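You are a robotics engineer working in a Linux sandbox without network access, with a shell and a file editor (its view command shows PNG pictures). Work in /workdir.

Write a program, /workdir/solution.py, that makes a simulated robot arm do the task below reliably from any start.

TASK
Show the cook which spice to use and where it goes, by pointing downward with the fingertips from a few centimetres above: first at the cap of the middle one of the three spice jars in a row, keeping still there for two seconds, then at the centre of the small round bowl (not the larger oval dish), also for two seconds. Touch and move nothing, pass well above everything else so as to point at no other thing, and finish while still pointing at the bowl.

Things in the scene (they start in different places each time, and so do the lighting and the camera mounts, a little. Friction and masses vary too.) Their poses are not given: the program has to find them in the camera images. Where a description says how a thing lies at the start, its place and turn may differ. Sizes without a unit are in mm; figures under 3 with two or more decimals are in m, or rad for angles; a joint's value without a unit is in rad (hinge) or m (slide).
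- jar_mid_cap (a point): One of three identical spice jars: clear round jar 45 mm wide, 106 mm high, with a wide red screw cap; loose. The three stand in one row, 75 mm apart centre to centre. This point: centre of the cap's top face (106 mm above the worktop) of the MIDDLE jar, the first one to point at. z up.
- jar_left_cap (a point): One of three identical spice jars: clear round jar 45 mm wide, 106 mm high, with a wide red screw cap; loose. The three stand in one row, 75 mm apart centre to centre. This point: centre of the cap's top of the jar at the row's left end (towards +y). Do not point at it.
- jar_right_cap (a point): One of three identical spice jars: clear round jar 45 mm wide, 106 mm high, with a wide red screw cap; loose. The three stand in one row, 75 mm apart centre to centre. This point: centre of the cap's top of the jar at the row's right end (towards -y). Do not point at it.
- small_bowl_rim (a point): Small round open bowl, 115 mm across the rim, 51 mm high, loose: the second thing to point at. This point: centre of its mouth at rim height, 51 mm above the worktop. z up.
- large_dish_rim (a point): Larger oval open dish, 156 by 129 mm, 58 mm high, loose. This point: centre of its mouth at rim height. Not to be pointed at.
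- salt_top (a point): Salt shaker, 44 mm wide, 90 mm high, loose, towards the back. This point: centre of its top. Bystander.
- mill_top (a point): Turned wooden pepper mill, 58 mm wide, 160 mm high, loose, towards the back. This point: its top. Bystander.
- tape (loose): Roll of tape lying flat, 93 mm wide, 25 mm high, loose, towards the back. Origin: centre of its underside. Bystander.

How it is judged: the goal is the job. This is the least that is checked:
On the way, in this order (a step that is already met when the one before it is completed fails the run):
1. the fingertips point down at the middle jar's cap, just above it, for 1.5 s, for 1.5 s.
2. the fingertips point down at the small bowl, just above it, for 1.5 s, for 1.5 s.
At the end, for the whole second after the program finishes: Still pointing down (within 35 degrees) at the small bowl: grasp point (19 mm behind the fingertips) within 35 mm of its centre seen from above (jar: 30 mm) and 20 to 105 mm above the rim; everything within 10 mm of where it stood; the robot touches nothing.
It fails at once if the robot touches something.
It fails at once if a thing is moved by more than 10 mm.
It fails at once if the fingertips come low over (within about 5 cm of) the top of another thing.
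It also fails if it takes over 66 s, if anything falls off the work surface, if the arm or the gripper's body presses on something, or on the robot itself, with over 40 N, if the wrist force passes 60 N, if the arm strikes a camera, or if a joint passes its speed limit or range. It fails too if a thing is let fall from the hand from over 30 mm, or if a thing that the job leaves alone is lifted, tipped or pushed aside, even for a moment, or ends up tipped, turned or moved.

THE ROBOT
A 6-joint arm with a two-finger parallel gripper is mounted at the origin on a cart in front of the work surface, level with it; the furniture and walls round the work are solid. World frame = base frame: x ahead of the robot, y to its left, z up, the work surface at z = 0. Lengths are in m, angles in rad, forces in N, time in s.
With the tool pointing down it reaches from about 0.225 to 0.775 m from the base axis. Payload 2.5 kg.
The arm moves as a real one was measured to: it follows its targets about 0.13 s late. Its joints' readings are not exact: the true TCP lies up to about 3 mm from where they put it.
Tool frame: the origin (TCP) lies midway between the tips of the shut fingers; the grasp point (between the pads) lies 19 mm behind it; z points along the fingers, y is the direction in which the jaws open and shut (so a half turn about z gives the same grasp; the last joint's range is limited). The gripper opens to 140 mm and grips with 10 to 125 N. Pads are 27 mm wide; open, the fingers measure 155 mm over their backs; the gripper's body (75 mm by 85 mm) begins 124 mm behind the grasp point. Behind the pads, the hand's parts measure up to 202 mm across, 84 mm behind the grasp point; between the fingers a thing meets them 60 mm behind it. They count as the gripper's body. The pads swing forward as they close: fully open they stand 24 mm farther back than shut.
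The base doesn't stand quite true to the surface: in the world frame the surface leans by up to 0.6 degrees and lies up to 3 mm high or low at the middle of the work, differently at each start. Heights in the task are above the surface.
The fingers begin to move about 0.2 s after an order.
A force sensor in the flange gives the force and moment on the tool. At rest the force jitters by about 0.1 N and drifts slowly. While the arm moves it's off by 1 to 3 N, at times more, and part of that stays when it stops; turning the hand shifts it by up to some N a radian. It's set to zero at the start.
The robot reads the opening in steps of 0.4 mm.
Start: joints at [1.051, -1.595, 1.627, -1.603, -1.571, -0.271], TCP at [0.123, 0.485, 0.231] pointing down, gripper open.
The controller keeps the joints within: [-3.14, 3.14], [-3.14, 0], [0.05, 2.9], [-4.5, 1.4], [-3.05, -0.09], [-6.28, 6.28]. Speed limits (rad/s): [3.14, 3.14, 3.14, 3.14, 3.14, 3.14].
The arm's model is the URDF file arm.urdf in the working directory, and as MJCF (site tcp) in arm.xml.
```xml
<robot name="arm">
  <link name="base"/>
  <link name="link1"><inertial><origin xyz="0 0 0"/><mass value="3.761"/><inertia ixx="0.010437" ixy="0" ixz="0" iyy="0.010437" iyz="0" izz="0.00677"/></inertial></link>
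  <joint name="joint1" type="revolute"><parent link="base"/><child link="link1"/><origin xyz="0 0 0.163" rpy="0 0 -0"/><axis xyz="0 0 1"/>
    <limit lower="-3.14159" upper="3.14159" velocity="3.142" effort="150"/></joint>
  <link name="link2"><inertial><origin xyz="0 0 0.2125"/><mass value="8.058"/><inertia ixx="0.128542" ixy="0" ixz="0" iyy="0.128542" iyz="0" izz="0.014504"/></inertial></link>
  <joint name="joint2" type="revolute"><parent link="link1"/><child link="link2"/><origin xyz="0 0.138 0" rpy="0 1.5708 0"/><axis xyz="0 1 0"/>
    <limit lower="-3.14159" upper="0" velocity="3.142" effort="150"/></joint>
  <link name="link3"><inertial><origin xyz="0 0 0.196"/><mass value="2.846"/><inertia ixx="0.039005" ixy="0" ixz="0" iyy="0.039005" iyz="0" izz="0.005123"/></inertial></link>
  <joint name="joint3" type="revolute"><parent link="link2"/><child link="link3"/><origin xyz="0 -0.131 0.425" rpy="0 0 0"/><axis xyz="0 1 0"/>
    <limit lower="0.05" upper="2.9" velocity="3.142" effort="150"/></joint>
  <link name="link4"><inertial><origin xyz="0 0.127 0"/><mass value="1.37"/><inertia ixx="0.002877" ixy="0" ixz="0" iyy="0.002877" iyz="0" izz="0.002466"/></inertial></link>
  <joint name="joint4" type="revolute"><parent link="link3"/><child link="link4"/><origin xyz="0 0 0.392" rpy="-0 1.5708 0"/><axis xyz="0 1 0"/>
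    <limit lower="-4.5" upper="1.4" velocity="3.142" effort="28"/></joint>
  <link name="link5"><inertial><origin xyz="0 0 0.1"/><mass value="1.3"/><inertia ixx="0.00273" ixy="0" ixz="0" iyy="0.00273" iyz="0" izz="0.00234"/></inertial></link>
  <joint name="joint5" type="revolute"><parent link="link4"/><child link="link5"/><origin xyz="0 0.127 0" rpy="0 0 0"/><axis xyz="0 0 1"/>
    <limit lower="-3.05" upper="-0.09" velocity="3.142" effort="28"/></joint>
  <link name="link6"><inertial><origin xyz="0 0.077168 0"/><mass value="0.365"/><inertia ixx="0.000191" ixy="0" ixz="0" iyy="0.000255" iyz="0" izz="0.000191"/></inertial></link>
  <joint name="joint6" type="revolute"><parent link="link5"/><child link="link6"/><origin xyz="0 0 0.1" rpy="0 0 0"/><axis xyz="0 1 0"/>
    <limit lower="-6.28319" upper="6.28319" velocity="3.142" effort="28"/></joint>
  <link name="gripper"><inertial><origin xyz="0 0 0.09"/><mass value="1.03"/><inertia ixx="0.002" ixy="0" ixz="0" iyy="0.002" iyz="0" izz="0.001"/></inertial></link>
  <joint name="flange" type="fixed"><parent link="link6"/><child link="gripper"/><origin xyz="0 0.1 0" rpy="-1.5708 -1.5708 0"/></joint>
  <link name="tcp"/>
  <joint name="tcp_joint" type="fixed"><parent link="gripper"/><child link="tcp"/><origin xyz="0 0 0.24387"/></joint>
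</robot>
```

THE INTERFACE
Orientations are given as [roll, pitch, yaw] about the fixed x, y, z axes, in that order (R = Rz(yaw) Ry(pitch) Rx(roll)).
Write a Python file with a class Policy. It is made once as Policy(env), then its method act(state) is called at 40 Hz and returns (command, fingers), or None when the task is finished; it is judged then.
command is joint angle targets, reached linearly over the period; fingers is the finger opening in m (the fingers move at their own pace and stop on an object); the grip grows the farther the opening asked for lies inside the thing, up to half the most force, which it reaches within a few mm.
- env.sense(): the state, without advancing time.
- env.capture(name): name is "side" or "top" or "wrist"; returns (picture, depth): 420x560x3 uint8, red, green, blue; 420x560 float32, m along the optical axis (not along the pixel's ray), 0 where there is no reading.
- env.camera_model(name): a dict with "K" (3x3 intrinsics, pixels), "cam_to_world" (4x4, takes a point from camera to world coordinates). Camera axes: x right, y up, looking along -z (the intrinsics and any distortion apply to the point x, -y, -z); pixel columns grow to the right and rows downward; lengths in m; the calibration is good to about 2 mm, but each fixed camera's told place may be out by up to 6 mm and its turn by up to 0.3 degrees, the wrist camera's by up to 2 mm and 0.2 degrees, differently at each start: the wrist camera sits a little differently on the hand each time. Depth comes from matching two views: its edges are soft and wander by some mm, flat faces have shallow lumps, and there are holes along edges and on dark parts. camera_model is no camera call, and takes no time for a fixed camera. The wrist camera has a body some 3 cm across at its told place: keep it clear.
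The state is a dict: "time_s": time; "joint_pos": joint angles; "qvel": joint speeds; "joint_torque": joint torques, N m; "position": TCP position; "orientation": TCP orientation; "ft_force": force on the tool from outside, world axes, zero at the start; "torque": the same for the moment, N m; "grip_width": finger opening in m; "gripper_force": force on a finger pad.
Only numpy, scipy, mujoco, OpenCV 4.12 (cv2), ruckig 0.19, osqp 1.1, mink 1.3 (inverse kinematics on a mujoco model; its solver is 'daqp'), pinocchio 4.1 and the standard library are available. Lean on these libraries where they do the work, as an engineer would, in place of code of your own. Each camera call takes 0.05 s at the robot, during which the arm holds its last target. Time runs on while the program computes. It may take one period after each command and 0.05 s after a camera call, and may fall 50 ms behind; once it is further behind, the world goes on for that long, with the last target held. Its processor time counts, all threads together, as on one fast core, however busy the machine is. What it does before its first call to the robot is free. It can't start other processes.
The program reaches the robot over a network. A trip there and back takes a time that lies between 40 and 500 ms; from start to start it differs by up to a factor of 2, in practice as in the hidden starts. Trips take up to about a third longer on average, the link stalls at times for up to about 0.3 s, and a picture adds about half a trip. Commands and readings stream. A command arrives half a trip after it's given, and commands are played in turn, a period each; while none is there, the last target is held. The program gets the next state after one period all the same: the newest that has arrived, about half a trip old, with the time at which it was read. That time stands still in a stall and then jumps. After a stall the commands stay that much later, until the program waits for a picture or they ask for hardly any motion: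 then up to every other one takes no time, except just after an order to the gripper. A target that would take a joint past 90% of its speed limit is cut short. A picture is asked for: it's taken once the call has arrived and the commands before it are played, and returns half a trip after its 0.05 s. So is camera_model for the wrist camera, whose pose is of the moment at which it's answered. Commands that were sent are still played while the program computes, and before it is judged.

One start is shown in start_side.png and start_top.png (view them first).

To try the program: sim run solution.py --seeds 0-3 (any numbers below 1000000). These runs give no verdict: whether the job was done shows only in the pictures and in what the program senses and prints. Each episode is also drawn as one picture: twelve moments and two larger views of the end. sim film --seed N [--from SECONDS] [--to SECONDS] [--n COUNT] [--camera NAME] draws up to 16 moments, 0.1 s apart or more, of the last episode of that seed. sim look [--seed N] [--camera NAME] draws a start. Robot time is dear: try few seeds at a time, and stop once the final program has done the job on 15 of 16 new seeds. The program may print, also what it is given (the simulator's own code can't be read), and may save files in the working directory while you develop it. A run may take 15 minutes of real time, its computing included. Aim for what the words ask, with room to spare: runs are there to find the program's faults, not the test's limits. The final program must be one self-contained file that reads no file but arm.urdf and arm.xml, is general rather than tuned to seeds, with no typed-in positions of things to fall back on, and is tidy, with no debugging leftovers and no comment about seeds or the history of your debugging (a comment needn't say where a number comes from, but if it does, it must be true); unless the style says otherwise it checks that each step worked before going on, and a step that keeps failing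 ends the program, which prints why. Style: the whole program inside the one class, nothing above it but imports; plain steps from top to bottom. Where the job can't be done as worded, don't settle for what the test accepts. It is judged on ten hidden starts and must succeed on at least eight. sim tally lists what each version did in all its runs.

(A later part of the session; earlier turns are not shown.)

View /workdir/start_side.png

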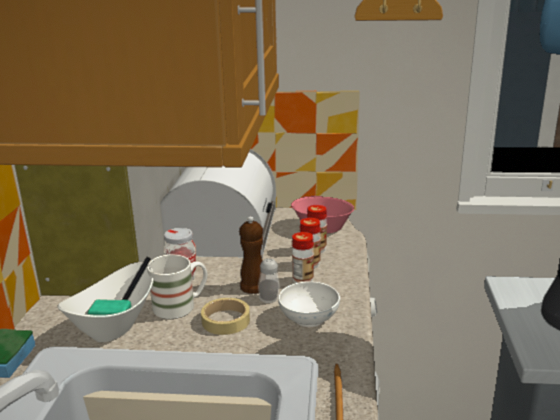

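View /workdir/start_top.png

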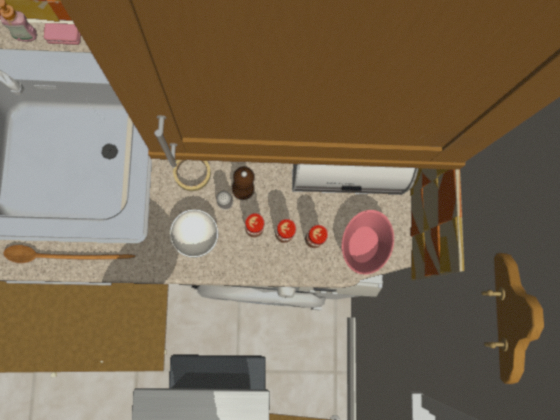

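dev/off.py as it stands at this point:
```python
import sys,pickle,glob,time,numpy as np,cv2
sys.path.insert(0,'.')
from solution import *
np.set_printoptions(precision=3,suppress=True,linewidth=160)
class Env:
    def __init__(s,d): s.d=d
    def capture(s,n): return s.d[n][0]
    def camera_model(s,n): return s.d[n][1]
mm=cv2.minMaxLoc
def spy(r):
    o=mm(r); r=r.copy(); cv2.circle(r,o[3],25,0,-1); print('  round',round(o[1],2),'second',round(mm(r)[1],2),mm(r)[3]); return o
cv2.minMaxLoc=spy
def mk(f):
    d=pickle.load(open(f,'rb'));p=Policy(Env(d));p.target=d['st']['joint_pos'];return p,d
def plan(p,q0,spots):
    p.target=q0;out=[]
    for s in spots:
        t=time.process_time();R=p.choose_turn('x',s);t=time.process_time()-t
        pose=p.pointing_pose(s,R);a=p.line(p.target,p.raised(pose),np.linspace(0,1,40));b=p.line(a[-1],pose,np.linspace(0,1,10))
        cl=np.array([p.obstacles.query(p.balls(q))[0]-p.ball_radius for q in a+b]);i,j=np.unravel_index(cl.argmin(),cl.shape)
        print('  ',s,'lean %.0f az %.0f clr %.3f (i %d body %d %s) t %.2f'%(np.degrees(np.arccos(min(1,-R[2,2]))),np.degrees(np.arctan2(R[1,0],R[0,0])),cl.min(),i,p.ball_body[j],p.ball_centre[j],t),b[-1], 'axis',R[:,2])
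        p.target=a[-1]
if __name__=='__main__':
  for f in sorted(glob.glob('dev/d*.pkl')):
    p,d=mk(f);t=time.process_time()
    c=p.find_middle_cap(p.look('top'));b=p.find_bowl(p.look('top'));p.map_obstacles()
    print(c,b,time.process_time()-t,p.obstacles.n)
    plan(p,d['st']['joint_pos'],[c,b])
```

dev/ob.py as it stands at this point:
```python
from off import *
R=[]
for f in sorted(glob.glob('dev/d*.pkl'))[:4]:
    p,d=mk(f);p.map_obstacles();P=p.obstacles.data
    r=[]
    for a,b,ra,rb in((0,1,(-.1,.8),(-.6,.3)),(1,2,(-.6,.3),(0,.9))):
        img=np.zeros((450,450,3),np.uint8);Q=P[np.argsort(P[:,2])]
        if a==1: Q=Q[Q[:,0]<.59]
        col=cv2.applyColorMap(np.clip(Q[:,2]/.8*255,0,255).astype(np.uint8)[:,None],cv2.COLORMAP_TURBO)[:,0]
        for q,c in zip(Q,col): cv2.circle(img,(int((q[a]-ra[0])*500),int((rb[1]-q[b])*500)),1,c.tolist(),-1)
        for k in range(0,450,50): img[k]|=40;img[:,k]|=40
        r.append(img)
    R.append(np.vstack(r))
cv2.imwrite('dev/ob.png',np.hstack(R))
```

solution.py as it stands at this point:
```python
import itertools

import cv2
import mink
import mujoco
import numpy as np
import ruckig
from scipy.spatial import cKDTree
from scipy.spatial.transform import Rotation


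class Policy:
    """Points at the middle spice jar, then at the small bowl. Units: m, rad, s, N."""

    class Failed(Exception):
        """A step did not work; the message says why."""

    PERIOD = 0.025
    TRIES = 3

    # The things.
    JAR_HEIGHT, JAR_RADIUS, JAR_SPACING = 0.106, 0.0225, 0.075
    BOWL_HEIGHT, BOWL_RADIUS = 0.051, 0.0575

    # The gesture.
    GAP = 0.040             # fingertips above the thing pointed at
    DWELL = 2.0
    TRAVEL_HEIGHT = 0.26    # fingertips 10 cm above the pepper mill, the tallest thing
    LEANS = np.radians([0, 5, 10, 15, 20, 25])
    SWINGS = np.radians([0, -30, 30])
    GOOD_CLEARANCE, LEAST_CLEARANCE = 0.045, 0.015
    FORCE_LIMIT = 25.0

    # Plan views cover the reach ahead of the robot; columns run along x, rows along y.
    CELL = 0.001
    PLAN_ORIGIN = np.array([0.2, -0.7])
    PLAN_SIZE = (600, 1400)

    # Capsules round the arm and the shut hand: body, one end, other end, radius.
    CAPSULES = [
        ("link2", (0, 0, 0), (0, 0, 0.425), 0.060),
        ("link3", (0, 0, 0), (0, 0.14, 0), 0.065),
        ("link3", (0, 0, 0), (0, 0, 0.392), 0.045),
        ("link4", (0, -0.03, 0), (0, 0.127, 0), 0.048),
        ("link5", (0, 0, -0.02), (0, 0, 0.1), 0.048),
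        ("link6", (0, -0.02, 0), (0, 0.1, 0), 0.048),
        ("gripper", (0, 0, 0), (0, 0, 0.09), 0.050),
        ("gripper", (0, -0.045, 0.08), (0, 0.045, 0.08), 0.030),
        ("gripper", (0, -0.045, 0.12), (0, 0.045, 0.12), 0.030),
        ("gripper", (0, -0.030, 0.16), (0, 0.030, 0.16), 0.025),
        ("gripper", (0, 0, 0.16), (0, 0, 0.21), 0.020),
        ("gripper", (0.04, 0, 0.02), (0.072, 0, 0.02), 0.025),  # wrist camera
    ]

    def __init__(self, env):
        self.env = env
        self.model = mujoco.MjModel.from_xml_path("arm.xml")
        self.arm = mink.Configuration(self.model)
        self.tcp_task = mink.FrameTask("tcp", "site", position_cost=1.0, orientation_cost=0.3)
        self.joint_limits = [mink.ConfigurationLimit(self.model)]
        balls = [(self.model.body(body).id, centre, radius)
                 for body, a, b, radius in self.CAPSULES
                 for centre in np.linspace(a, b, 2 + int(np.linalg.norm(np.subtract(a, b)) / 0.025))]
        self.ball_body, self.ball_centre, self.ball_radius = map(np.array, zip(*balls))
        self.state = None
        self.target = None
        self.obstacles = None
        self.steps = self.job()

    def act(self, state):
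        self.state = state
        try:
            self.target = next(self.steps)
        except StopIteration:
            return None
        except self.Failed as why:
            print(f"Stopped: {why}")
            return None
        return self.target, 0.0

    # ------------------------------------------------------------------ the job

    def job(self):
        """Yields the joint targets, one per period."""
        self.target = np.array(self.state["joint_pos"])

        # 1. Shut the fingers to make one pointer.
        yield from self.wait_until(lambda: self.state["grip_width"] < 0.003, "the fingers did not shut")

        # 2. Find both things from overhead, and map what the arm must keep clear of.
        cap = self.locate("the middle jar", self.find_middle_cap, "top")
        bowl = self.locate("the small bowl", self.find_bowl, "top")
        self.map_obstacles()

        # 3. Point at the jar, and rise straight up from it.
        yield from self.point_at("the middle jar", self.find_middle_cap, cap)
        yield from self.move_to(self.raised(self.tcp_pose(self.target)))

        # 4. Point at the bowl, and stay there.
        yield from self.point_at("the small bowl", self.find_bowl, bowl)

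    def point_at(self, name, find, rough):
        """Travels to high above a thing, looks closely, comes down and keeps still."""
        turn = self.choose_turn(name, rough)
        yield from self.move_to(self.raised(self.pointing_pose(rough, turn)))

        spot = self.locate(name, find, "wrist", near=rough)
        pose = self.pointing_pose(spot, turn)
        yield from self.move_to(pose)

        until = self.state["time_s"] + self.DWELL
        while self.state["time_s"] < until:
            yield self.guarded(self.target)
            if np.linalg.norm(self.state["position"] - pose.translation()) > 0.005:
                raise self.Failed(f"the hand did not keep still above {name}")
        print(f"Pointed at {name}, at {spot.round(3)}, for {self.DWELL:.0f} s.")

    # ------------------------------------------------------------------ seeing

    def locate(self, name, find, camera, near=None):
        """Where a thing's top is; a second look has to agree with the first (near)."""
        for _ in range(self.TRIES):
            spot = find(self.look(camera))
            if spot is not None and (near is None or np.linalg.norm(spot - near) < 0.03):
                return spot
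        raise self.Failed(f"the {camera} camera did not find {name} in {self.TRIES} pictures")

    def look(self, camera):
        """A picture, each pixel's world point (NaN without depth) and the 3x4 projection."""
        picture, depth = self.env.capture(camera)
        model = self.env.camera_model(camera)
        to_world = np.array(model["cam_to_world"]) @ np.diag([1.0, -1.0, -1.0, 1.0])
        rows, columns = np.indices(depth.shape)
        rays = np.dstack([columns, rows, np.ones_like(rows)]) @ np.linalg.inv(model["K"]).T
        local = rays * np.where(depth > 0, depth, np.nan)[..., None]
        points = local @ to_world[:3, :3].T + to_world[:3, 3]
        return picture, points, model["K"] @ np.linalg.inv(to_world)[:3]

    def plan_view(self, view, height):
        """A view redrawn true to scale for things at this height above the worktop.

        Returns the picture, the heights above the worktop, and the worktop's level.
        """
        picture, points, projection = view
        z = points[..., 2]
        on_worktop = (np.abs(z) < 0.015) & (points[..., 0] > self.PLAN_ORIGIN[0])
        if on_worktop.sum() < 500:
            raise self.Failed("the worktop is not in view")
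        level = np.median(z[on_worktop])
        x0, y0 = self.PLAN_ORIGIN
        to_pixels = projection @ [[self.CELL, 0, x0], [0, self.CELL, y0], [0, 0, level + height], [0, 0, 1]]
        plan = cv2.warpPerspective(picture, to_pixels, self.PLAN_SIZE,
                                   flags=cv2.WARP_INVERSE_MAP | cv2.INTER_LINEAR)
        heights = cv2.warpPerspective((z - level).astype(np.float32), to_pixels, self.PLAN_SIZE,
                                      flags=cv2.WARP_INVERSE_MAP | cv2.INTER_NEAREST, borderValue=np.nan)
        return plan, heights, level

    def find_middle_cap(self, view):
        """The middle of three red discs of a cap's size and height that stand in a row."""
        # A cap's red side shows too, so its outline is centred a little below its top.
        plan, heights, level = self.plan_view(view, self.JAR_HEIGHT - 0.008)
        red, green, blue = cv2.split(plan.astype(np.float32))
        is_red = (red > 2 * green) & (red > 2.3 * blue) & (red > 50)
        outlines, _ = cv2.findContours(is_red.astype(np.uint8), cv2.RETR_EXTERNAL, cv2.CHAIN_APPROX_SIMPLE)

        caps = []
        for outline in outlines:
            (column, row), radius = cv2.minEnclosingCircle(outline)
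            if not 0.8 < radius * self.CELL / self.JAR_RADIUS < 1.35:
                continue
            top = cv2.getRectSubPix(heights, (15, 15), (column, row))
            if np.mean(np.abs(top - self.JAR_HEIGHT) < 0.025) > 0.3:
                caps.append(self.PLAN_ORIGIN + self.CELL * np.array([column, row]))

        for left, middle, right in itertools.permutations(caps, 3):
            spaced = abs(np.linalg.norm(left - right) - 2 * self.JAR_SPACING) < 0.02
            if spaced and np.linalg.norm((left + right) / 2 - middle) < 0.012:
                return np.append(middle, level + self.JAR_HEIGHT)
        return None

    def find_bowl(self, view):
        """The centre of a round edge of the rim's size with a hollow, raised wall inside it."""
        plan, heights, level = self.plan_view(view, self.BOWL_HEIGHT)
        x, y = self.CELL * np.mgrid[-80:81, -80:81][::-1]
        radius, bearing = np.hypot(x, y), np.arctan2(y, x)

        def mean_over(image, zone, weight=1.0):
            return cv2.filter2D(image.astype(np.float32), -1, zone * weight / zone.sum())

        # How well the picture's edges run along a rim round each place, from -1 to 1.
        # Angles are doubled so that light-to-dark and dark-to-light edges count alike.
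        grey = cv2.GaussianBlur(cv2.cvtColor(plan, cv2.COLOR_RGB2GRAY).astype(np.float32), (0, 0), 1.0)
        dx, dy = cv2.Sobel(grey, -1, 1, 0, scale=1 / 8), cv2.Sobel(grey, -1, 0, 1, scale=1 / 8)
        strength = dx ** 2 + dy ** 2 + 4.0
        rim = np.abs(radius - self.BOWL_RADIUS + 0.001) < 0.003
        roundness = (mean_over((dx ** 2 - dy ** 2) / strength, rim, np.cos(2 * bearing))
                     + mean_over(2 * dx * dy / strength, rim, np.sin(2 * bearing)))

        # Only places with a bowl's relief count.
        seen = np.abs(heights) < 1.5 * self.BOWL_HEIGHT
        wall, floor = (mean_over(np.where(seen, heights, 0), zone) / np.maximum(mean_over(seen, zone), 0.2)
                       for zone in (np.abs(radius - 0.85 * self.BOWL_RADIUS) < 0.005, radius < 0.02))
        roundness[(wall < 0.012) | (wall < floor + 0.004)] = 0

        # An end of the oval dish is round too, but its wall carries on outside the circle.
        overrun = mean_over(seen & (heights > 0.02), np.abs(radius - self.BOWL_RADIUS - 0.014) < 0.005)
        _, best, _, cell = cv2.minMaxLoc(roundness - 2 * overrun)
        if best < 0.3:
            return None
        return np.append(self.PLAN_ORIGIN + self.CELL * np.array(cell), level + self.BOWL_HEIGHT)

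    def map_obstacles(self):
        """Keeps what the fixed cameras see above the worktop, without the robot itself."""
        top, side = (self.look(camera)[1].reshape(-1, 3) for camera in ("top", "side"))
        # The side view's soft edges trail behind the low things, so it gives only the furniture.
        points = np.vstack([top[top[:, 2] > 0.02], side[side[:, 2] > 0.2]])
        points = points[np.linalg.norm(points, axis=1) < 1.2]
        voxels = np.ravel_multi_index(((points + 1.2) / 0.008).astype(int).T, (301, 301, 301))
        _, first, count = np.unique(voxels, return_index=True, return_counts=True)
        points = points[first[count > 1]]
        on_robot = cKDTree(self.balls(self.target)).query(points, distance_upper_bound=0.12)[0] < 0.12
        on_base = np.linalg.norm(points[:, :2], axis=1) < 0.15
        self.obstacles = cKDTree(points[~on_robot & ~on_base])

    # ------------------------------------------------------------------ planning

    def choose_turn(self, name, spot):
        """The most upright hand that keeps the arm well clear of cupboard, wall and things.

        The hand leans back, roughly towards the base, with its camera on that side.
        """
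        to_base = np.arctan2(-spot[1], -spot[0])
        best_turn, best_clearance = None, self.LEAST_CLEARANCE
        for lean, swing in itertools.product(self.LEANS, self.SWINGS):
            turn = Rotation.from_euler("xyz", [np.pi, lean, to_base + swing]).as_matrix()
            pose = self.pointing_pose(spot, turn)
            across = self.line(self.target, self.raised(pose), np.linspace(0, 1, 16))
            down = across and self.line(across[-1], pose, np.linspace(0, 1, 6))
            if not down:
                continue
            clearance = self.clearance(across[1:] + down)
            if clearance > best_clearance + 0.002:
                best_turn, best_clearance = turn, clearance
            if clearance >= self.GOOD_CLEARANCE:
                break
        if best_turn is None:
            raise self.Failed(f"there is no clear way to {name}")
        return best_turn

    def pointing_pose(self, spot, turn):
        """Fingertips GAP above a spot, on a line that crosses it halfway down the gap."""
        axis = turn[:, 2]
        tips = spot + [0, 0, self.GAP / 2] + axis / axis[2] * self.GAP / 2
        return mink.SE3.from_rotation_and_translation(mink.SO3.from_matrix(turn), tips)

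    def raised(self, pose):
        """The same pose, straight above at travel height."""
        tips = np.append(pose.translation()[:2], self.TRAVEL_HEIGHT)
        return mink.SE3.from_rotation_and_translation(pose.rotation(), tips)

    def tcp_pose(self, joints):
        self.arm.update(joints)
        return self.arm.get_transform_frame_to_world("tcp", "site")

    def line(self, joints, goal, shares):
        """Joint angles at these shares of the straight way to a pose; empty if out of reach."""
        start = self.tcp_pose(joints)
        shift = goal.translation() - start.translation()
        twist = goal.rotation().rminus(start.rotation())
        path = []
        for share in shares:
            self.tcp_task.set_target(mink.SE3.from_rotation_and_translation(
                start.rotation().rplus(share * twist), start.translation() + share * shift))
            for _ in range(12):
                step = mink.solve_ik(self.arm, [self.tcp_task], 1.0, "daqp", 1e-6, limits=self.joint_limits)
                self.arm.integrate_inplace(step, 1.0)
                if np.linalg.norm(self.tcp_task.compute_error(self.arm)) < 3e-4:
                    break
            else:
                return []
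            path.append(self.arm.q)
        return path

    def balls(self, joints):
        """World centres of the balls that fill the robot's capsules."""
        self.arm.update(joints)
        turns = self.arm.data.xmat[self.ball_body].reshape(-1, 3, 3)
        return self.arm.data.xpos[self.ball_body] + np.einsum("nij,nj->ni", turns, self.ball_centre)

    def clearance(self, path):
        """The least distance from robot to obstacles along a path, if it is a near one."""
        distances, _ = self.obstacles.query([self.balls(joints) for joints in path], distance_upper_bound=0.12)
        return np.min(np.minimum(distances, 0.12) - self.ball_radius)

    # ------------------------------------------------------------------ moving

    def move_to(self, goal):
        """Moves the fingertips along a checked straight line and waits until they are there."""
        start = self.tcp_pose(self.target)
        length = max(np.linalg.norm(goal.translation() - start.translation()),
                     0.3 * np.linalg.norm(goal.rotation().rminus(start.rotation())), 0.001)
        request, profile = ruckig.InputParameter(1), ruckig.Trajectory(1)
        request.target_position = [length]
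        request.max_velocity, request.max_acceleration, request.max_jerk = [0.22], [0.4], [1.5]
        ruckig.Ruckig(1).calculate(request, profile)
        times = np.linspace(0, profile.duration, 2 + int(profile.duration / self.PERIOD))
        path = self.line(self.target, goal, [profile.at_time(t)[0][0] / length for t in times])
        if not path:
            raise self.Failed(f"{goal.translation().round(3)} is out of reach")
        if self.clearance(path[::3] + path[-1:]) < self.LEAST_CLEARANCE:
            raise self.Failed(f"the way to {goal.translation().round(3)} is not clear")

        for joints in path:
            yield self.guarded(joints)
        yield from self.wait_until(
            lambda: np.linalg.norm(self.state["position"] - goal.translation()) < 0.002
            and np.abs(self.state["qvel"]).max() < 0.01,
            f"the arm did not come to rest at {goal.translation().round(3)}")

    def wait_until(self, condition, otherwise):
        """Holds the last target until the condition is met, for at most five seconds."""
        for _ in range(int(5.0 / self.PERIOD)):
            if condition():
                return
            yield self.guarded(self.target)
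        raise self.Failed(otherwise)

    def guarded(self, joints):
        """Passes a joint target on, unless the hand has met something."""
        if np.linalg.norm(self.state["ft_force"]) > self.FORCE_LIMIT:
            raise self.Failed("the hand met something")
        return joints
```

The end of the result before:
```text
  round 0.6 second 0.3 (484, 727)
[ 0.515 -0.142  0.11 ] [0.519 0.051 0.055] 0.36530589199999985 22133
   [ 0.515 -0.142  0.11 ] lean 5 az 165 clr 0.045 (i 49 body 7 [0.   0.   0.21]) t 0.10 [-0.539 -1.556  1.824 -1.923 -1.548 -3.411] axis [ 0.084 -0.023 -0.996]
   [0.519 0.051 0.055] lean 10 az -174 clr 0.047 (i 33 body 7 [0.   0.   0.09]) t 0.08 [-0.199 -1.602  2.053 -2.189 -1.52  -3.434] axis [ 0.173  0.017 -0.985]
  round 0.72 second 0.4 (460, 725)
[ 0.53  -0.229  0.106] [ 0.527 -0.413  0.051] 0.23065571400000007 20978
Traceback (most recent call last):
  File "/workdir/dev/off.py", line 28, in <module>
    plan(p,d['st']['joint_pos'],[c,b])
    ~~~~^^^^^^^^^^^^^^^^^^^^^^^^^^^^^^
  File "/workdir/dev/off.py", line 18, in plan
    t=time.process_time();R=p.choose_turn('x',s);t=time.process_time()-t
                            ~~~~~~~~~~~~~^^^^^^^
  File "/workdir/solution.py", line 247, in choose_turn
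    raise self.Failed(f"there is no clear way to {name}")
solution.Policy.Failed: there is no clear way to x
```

```bash
cd /workdir; cat > dev/c.py <<'E'
from off import *
f=sorted(glob.glob('dev/d*.pkl'))[1]
p,d=mk(f);c=p.find_middle_cap(p.look('top'));b=p.find_bowl(p.look('top'));p.map_obstacles()
for s in (c,b):
 tb=np.arctan2(-s[1],-s[0])
 for lean in (0,10,20,25):
  for sw in (0,-30,30):
    R=Rotation.from_euler("xyz",[np.pi,np.radians(lean),tb+np.radians(sw)]).as_matrix();pose=p.pointing_pose(s,R)
    a=p.line(p.target,p.raised(pose),np.linspace(0,1,16));bb=a and p.line(a[-1],pose,np.linspace(0,1,6))
    if not bb: print('noik');continue
    Q=[p.obstacles.query(p.balls(q)) for q in a+bb]
    cl=np.array([q[0]-p.ball_radius for q in Q]);i,j=np.unravel_index(cl.argmin(),cl.shape)
    print(lean,sw,round(cl.min(),3),i,p.ball_body[j],p.ball_centre[j],p.obstacles.data[Q[i][1][j]])
 p.target=a[-1]
E
python3 dev/c.py
```

```text
  round 0.72 second 0.4 (460, 725)
0 0 -0.021 3 7 [ 0.    -0.045  0.12 ] [0.151 0.341 0.365]
0 -30 -0.02 3 7 [ 0.    -0.045  0.12 ] [0.151 0.341 0.365]
0 30 -0.019 3 7 [ 0.    -0.045  0.12 ] [0.151 0.341 0.365]
10 0 -0.022 3 7 [ 0.    -0.045  0.12 ] [0.151 0.341 0.365]
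10 -30 -0.018 3 7 [ 0.    -0.045  0.12 ] [0.151 0.341 0.365]
10 30 -0.023 3 7 [ 0.    -0.045  0.12 ] [0.151 0.341 0.365]
20 0 -0.02 3 7 [ 0.    -0.045  0.12 ] [0.151 0.341 0.365]
20 -30 -0.014 3 7 [ 0.    -0.045  0.12 ] [0.151 0.341 0.365]
20 30 -0.023 3 7 [ 0.    -0.045  0.12 ] [0.151 0.341 0.365]
25 0 -0.018 3 7 [ 0.    -0.045  0.12 ] [0.151 0.341 0.365]
25 -30 -0.012 3 7 [ 0.    -0.045  0.12 ] [0.151 0.341 0.365]
25 30 -0.021 3 7 [ 0.    -0.045  0.12 ] [0.151 0.341 0.365]
0 0 0.001 19 4 [ 0.   -0.03  0.  ] [ 0.372 -0.477  0.506]
0 -30 0.001 19 4 [ 0.   -0.03  0.  ] [ 0.372 -0.477  0.506]
0 30 0.001 19 4 [ 0.   -0.03  0.  ] [ 0.372 -0.477  0.506]
10 0 0.038 21 7 [ 0.    -0.045  0.12 ] [ 0.48  -0.501  0.216]
10 -30 0.035 17 7 [0.    0.045 0.12 ] [ 0.624 -0.369  0.35 ]
10 30 0.016 21 7 [ 0.    -0.045  0.12 ] [ 0.502 -0.5    0.216]
20 0 0.054 20 7 [ 0.    -0.045  0.12 ] [ 0.472 -0.501  0.239]
20 -30 0.045 17 7 [0.    0.045 0.12 ] [ 0.625 -0.353  0.352]
20 30 0.021 20 7 [ 0.    -0.045  0.12 ] [ 0.472 -0.501  0.239]
25 0 0.063 18 7 [ 0.    -0.045  0.12 ] [ 0.453 -0.502  0.294]
25 -30 0.05 17 7 [0.    0.045 0.12 ] [ 0.626 -0.345  0.341]
25 30 0.024 20 7 [ 0.    -0.045  0.12 ] [ 0.472 -0.501  0.239]
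```

```bash
cd /workdir; python3 - <<'E'
s=open('solution.py').read()
s=s.replace('''        _, first, count = np.unique(voxels, return_index=True, return_counts=True)
        points = points[first[count > 1]]
        on_robot = cKDTree(self.balls(self.target)).query(points, distance_upper_bound=0.12)[0] < 0.12
        on_base = np.linalg.norm(points[:, :2], axis=1) < 0.15
        self.obstacles = cKDTree(points[~on_robot & ~on_base])
''','''        points = points[np.unique(voxels, return_index=True)[1]]
        stray = cKDTree(points).query_ball_point(points, 0.03, return_length=True) < 20
        on_robot = cKDTree(self.balls(self.target)).query(points, distance_upper_bound=0.15)[0] < 0.15
        on_base = np.linalg.norm(points[:, :2], axis=1) < 0.15
        self.obstacles = cKDTree(points[~(stray | on_robot | on_base)])
''')
open('solution.py','w').write(s)
E
python3 dev/off.py; python3 dev/ob.py
```

View /workdir/dev/ob.png

```text
  round 0.6 second 0.3 (484, 727)
[ 0.515 -0.142  0.11 ] [0.519 0.051 0.055] 0.4517549860000001 25938
   [ 0.515 -0.142  0.11 ] lean 5 az 165 clr 0.045 (i 49 body 7 [0.   0.   0.21]) t 0.11 [-0.539 -1.556  1.824 -1.923 -1.548 -3.411] axis [ 0.084 -0.023 -0.996]
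   [0.519 0.051 0.055] lean 10 az -174 clr 0.047 (i 33 body 7 [0.   0.   0.09]) t 0.09 [-0.199 -1.602  2.053 -2.189 -1.52  -3.434] axis [ 0.173  0.017 -0.985]
  round 0.72 second 0.4 (460, 725)
[ 0.53  -0.229  0.106] [ 0.527 -0.413  0.051] 0.29862685600000005 25170
   [ 0.53  -0.229  0.106] lean 5 az 157 clr 0.052 (i 49 body 7 [0.   0.   0.21]) t 0.04 [-0.656 -1.448  1.719 -1.926 -1.549 -3.389] axis [ 0.08  -0.035 -0.996]
   [ 0.527 -0.413  0.051] lean 15 az 142 clr 0.046 (i 49 body 7 [ 0.    -0.045  0.12 ]) t 0.18 [-0.9   -1.304  1.767 -2.289 -1.51  -3.369] axis [ 0.204 -0.16  -0.966]
  round 0.55 second 0.26 (480, 627)
[ 0.506 -0.253  0.112] [ 0.53  -0.421  0.057] 0.30089535099999987 25773
   [ 0.506 -0.253  0.112] lean 0 az 153 clr 0.051 (i 49 body 7 [0.   0.   0.21]) t 0.01 [-0.703 -1.411  1.635 -1.795 -1.571 -3.381] axis [ 0.  0. -1.]
   [ 0.53  -0.421  0.057] lean 25 az 142 clr 0.045 (i 48 body 7 [ 0.    -0.045  0.12 ]) t 0.34 [-0.931 -1.371  1.944 -2.567 -1.462 -3.378] axis [ 0.331 -0.263 -0.906]
  round 0.71 second 0.14 (291, 310)
[ 0.509 -0.125  0.106] [0.525 0.059 0.051] 0.31437087900000016 26861
   [ 0.509 -0.125  0.106] lean 0 az 166 clr 0.047 (i 39 body 7 [0.    0.    0.068]) t 0.01 [-0.498 -1.508  1.759 -1.822 -1.571 -3.4  ] axis [ 0.  0. -1.]
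   [0.525 0.059 0.051] lean 10 az -174 clr 0.047 (i 35 body 7 [0.   0.   0.09]) t 0.09 [-0.18  -1.58   2.043 -2.201 -1.521 -3.43 ] axis [ 0.173  0.019 -0.985]
```

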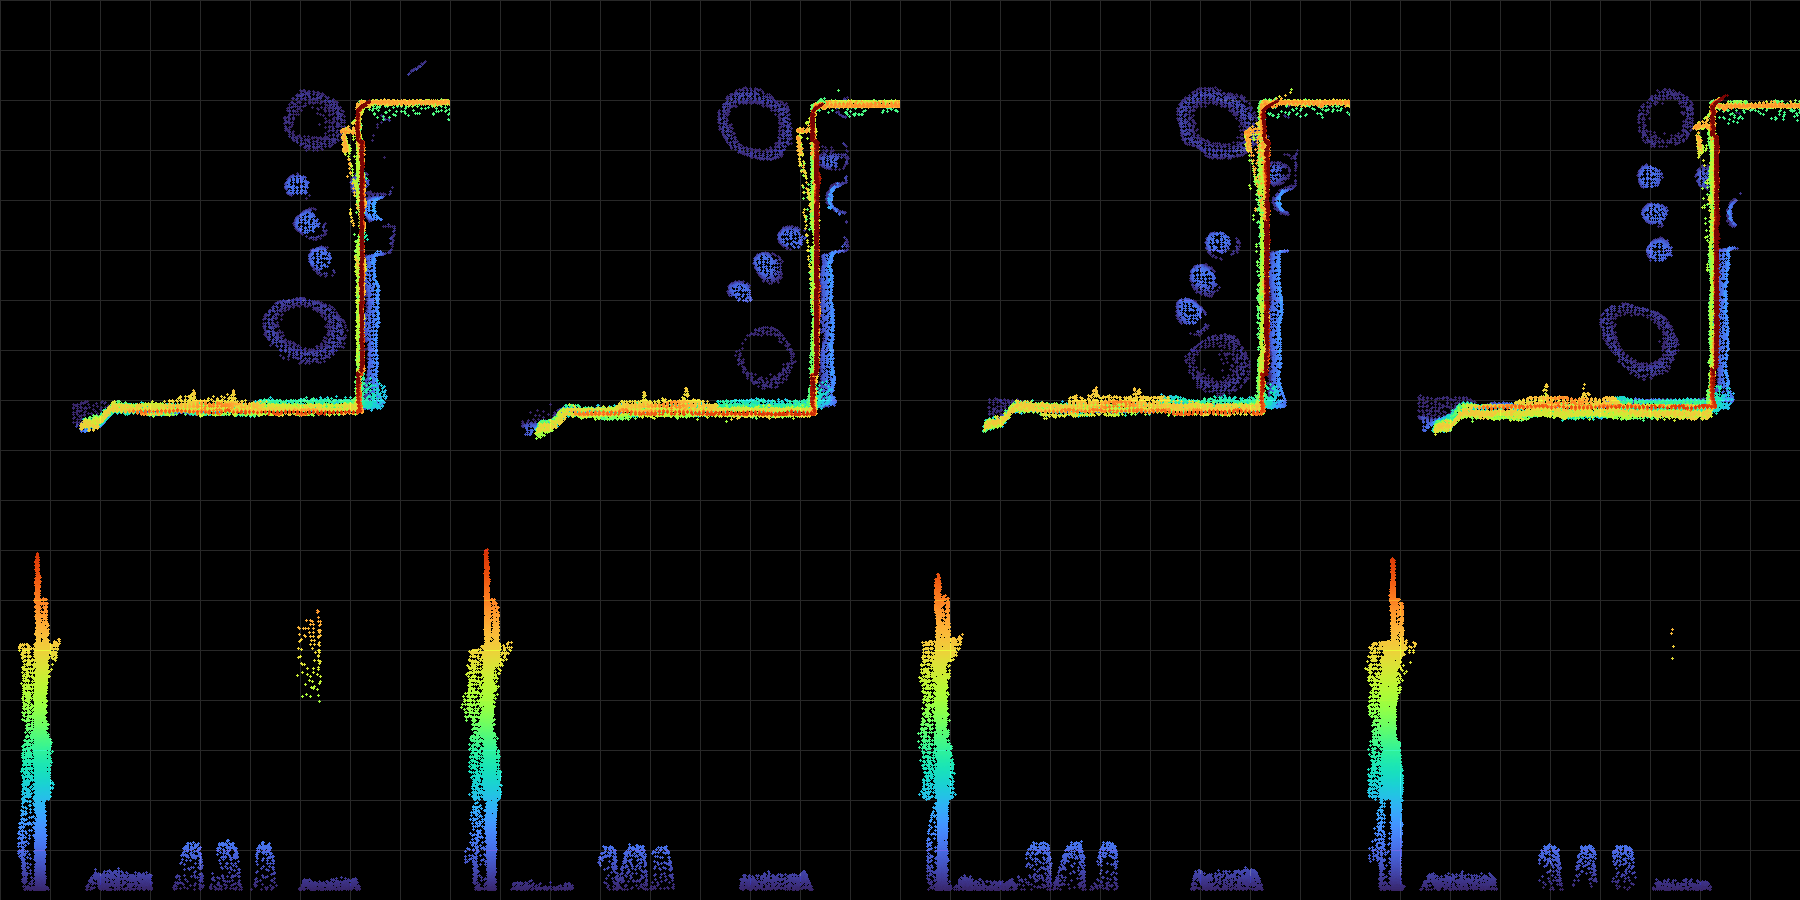

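```bash
cd /workdir; sed -i 's/GOOD_CLEARANCE, LEAST_CLEARANCE = 0.045, 0.015/GOOD_CLEARANCE, LEAST_CLEARANCE = 0.035, 0.015/; s/\[0, 5, 10, 15, 20, 25\]/[0, 5, 10, 15, 20]/' solution.py
cat > dev/mk.sh <<'E'
sed 's/^class Policy:/class Base:/' solution.py > dev/logged.py
cat >> dev/logged.py <<'P'

import pickle, time
class Policy(Base):
    def __init__(s, env):
        s.caps=[]; s.log=[]; s.real=env
        Base.__init__(s, s)
    def capture(s,n):
        s.last=s.real.capture(n); return s.last
    def camera_model(s,n):
        m=s.real.camera_model(n); s.caps.append((n,s.last,m)); return m
    def locate(s,name,find,camera,near=None):
        r=Base.locate(s,name,find,camera,near); print(name,camera,r.round(4),'' if near is None else ((r-near)*1000).round(1)); return r
    def choose_turn(s,n,sp):
        R=Base.choose_turn(s,n,sp); print('lean',np.degrees(np.arccos(min(1,-R[2,2]))).round()); return R
    def act(s,st):
        s.log.append(st); r=Base.act(s,st)
        if r is None:
            print('maxF',max(np.linalg.norm(x['ft_force']) for x in s.log))
            s.capture('side'); s.camera_model('side'); s.capture('wrist'); s.camera_model('wrist')
            pickle.dump((s.caps,s.log),open('/workdir/dev/r%d.pkl'%(time.time()*1000),'wb'))
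        return r
P
E
sh dev/mk.sh; sim run dev/logged.py --seeds 0,2 || sim run dev/logged.py --seeds 0-2
```

```text
seed 0: ran (25.36 s, 1.04 s of it while the program computed)
  peaks (forces smoothed over 0.04 s; joint_speed as a share of its limit): {'wrist_N': 1.16, 'joint_speed': 0.33}
  printed:
    the middle jar top [ 0.5063 -0.2533  0.1113] 
    the small bowl top [ 0.53   -0.422   0.0566] 
    lean 0.0
    the middle jar wrist [ 0.5074 -0.2547  0.1089] [ 1.1 -1.4 -2.4]
    Pointed at the middle jar, at [ 0.507 -0.255  0.109], for 2 s.
    lean 20.0
    the small bowl wrist [ 0.53   -0.423   0.0535] [ 0. -1. -3.]
    Pointed at the small bowl, at [ 0.53  -0.423  0.054], for 2 s.
    maxF 8.022948684432842
seed 2: ran (24.02 s, 0.75 s of it while the program computed)
  peaks (forces smoothed over 0.04 s; joint_speed as a share of its limit): {'wrist_N': 1.87, 'joint_speed': 0.32}
  printed:
    the middle jar top [ 0.5304 -0.2295  0.1063] 
    the small bowl top [ 0.527  -0.413   0.0514] 
    lean 0.0
    the middle jar wrist [ 0.5297 -0.2304  0.1062] [-0.7 -1.  -0.1]
    Pointed at the middle jar, at [ 0.53  -0.23   0.106], for 2 s.
    lean 10.0
    the small bowl wrist [ 0.527  -0.412   0.0503] [ 0.   1.  -1.1]
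    Pointed at the small bowl, at [ 0.527 -0.412  0.05 ], for 2 s.
    maxF 3.4858353310860775
seed 0 drawn, picture: /workdir/pics/film_6_0.png
seed 2 drawn, picture: /workdir/pics/film_6_2.png
2 run
```

View /workdir/pics/film_6_0.png

```bash
cd /workdir; cat > dev/w.py <<'E'
from off import *
n=int(sys.argv[1]);rows=[]
for f in sorted(glob.glob('dev/r*.pkl'))[-n:]:
    caps,log=pickle.load(open(f,'rb'));print(f,[c[0] for c in caps])
    def V(c):
        p=Policy(Env({c[0]:(c[1],c[2])}));return p,p.look(c[0])
    W=[c for c in caps if c[0]=='wrist'];r=[]
    p,v=V(caps[1]);p.find_bowl(v)
    for c,k in((W[0],0),(W[-2],1)):
        p,v=V(c);s=(p.find_bowl if k else p.find_middle_cap)(v);im=v[0][:,:,::-1].copy()
        if s is not None:
          for a in np.linspace(0,6.28,24):
            x=v[2]@np.append(s+(.0575 if k else .0225)*np.array([np.cos(a),np.sin(a),0]),1);cv2.circle(im,(int(round(x[0]/x[2])),int(round(x[1]/x[2]))),1,(0,255,0),-1)
        r.append(cv2.resize(im[110:320,140:420],(560,420)))
    r.append(caps[-2][1][0][:,:,::-1]);rows.append(np.hstack(r))
cv2.imwrite('dev/w.png',np.vstack(rows))
E
python3 dev/w.py 2
```

View /workdir/dev/w.png

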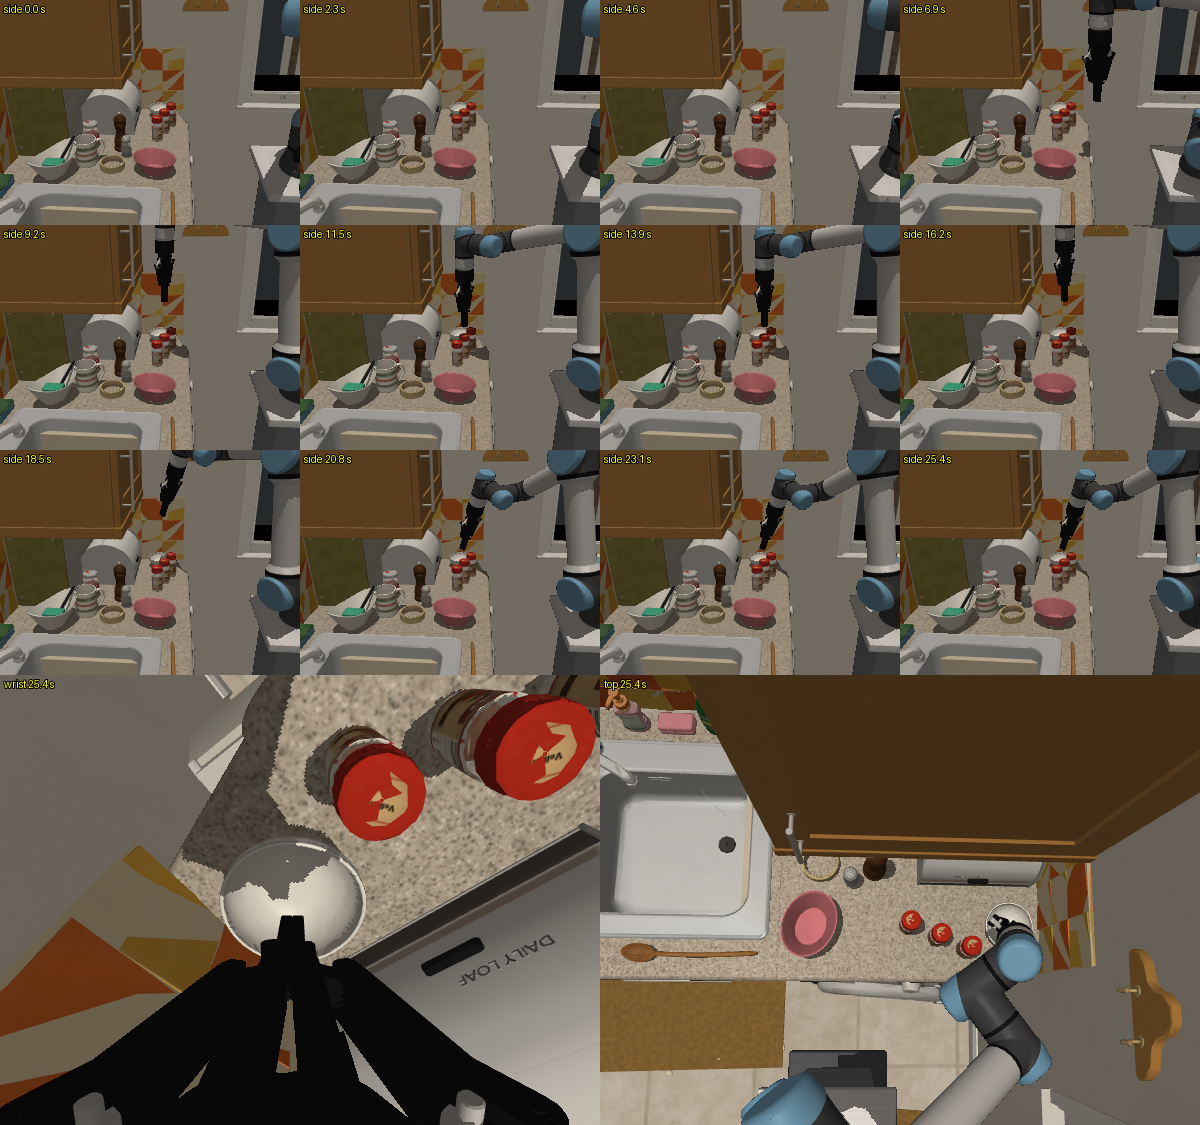

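```text
dev/r1799214373060.pkl ['top', 'top', 'top', 'side', 'wrist', 'wrist', 'side', 'wrist']
  round 0.71 second 0.36 (459, 724)
  round 0.83 second 0.18 (592, 596)
dev/r1799214375156.pkl ['top', 'top', 'top', 'side', 'wrist', 'wrist', 'side', 'wrist']
  round 0.54 second 0.25 (480, 627)
  round 0.68 second 0.14 (338, 447)
```

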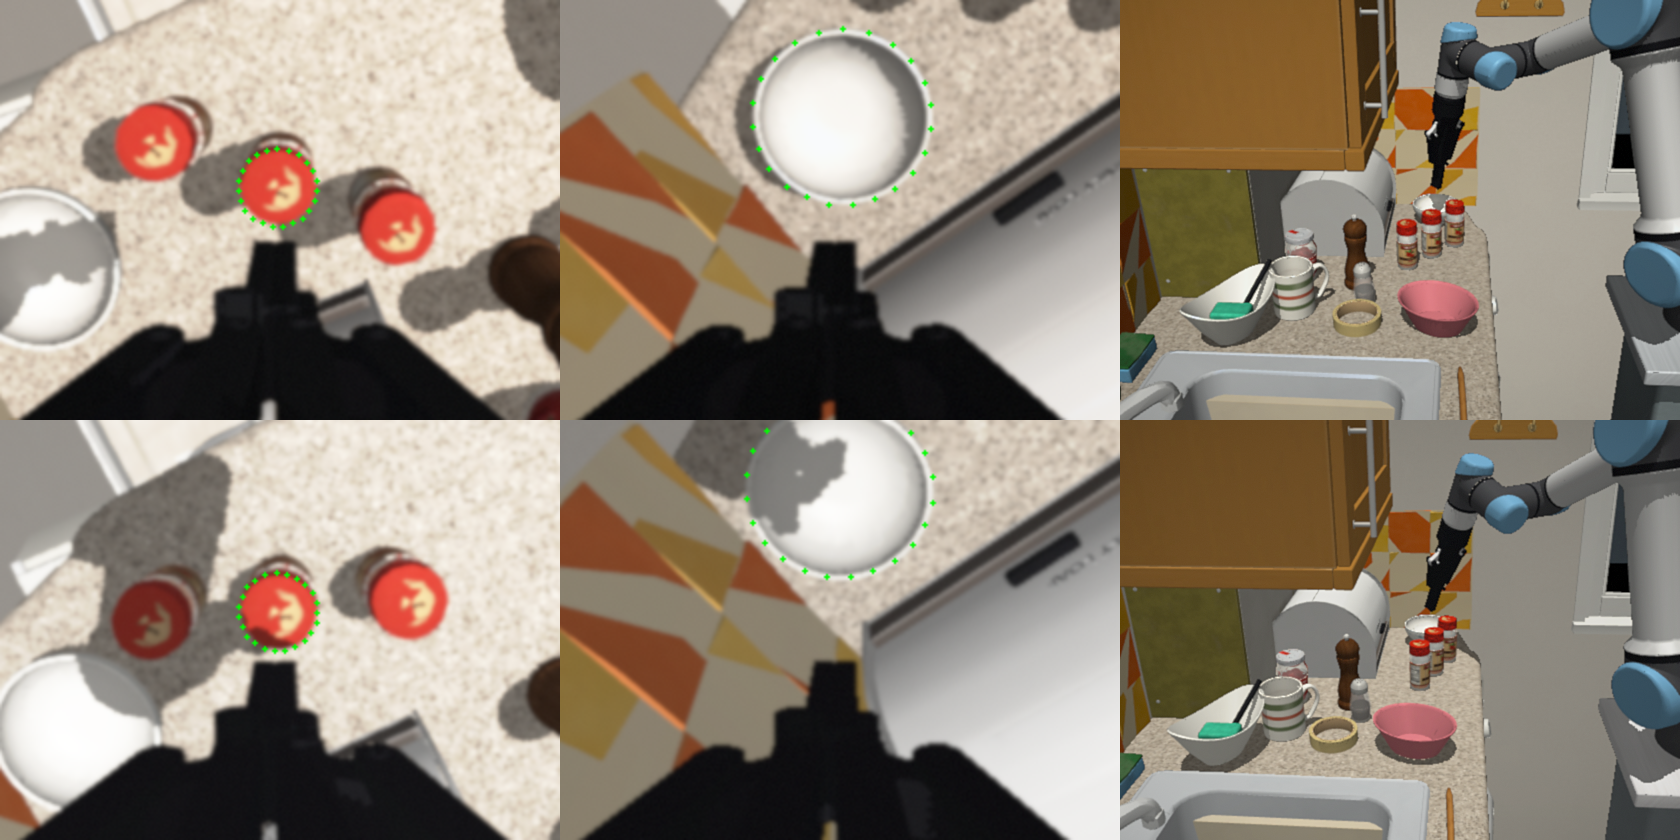

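```bash
cd /workdir; cat > dev/m.py <<'E'
from off import *
rows=[]
for f in sorted(glob.glob('dev/r*.pkl'))[-2:]:
    caps,log=pickle.load(open(f,'rb'))
    def V(c):
        p=Policy(Env({c[0]:(c[1],c[2])}));return p,p.look(c[0])
    r=[]
    for c in (caps[-2],caps[-1]):
      p,v=V(c);B=p.balls(log[-1]['joint_pos']);im=v[0][:,:,::-1].copy();M=np.zeros(im.shape[:2],np.uint8)
      for b,rad,bd in zip(B,p.ball_radius,p.ball_body):
        x=v[2]@np.append(b,1)
        if x[2]>.075: cv2.circle(M,(int(x[0]/x[2]),int(x[1]/x[2])),int(rad*c[2]['K'][0,0]/x[2]),255,-1)
      cv2.drawContours(im,cv2.findContours(M,0,1)[0],-1,(0,255,0),1);r.append(im)
    p,v=V(caps[4]);r.append(v[0][:,:,::-1]);rows.append(np.hstack(r))
    for c in (caps[0],caps[4],caps[5]):
      p,v=V(c);h=cv2.cvtColor(v[0].astype(np.float32)/255,cv2.COLOR_RGB2HSV);H=(h[...,0]+180)%360-180;P=v[1];z=P[...,2]
      for nm,k in(('cap',(abs(z-.106)<.01)&(P[...,0]<.6)&(P[...,1]>-.4)),('dish',(abs(z-.035)<.02)&(P[...,0]<.6)&(P[...,0]>.4)&(abs(P[...,1]-.05)<.06)),('mill',(z>.08)&(z<.17)&(P[...,0]>.62)&(P[...,0]<.72)&(P[...,1]>-.17))):
        k=k&(h[...,1]>.35)
        if k.sum()>20: print(c[0],nm,np.percentile(H[k],[5,25,50,95]),np.percentile(h[...,1][k],[5,50,95]))
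cv2.imwrite('dev/w.png',np.vstack(rows))
E
python3 dev/m.py
```

View /workdir/dev/w.png

```text
top cap [ 7.283  8.546 11.126 32.638] [0.5   0.776 0.901]
top dish [-1.714  0.     0.833  5.   ] [0.384 0.419 0.435]
top mill [18.947 23.693 25.532 32.159] [0.462 0.62  0.724]
wrist cap [ 3.9    4.588  4.97  33.548] [0.393 0.746 0.761]
wrist dish [-5.    -4.615 -3.913 -2.903] [0.379 0.391 0.4  ]
wrist mill [21.429 22.5   23.226 25.263] [0.495 0.588 0.619]
wrist cap [ 3.462  4.472  4.845 33.181] [0.398 0.759 0.773]
top cap [ 6.661  8.077  9.74  32.211] [0.49  0.778 0.88 ]
top dish [-2.155 -1.017  0.     2.5  ] [0.391 0.411 0.424]
top mill [18.85  24.    26.087 30.981] [0.464 0.603 0.693]
wrist cap [ 3.657  4.576  5.185 30.   ] [0.388 0.725 0.747]
wrist dish [-6.667 -6.    -5.455 -4.364] [0.365 0.376 0.384]
wrist mill [21.6   22.979 23.571 25.167] [0.479 0.552 0.585]
wrist cap [ 3.051  4.371  4.832 33.988] [0.376 0.748 0.76 ]
```

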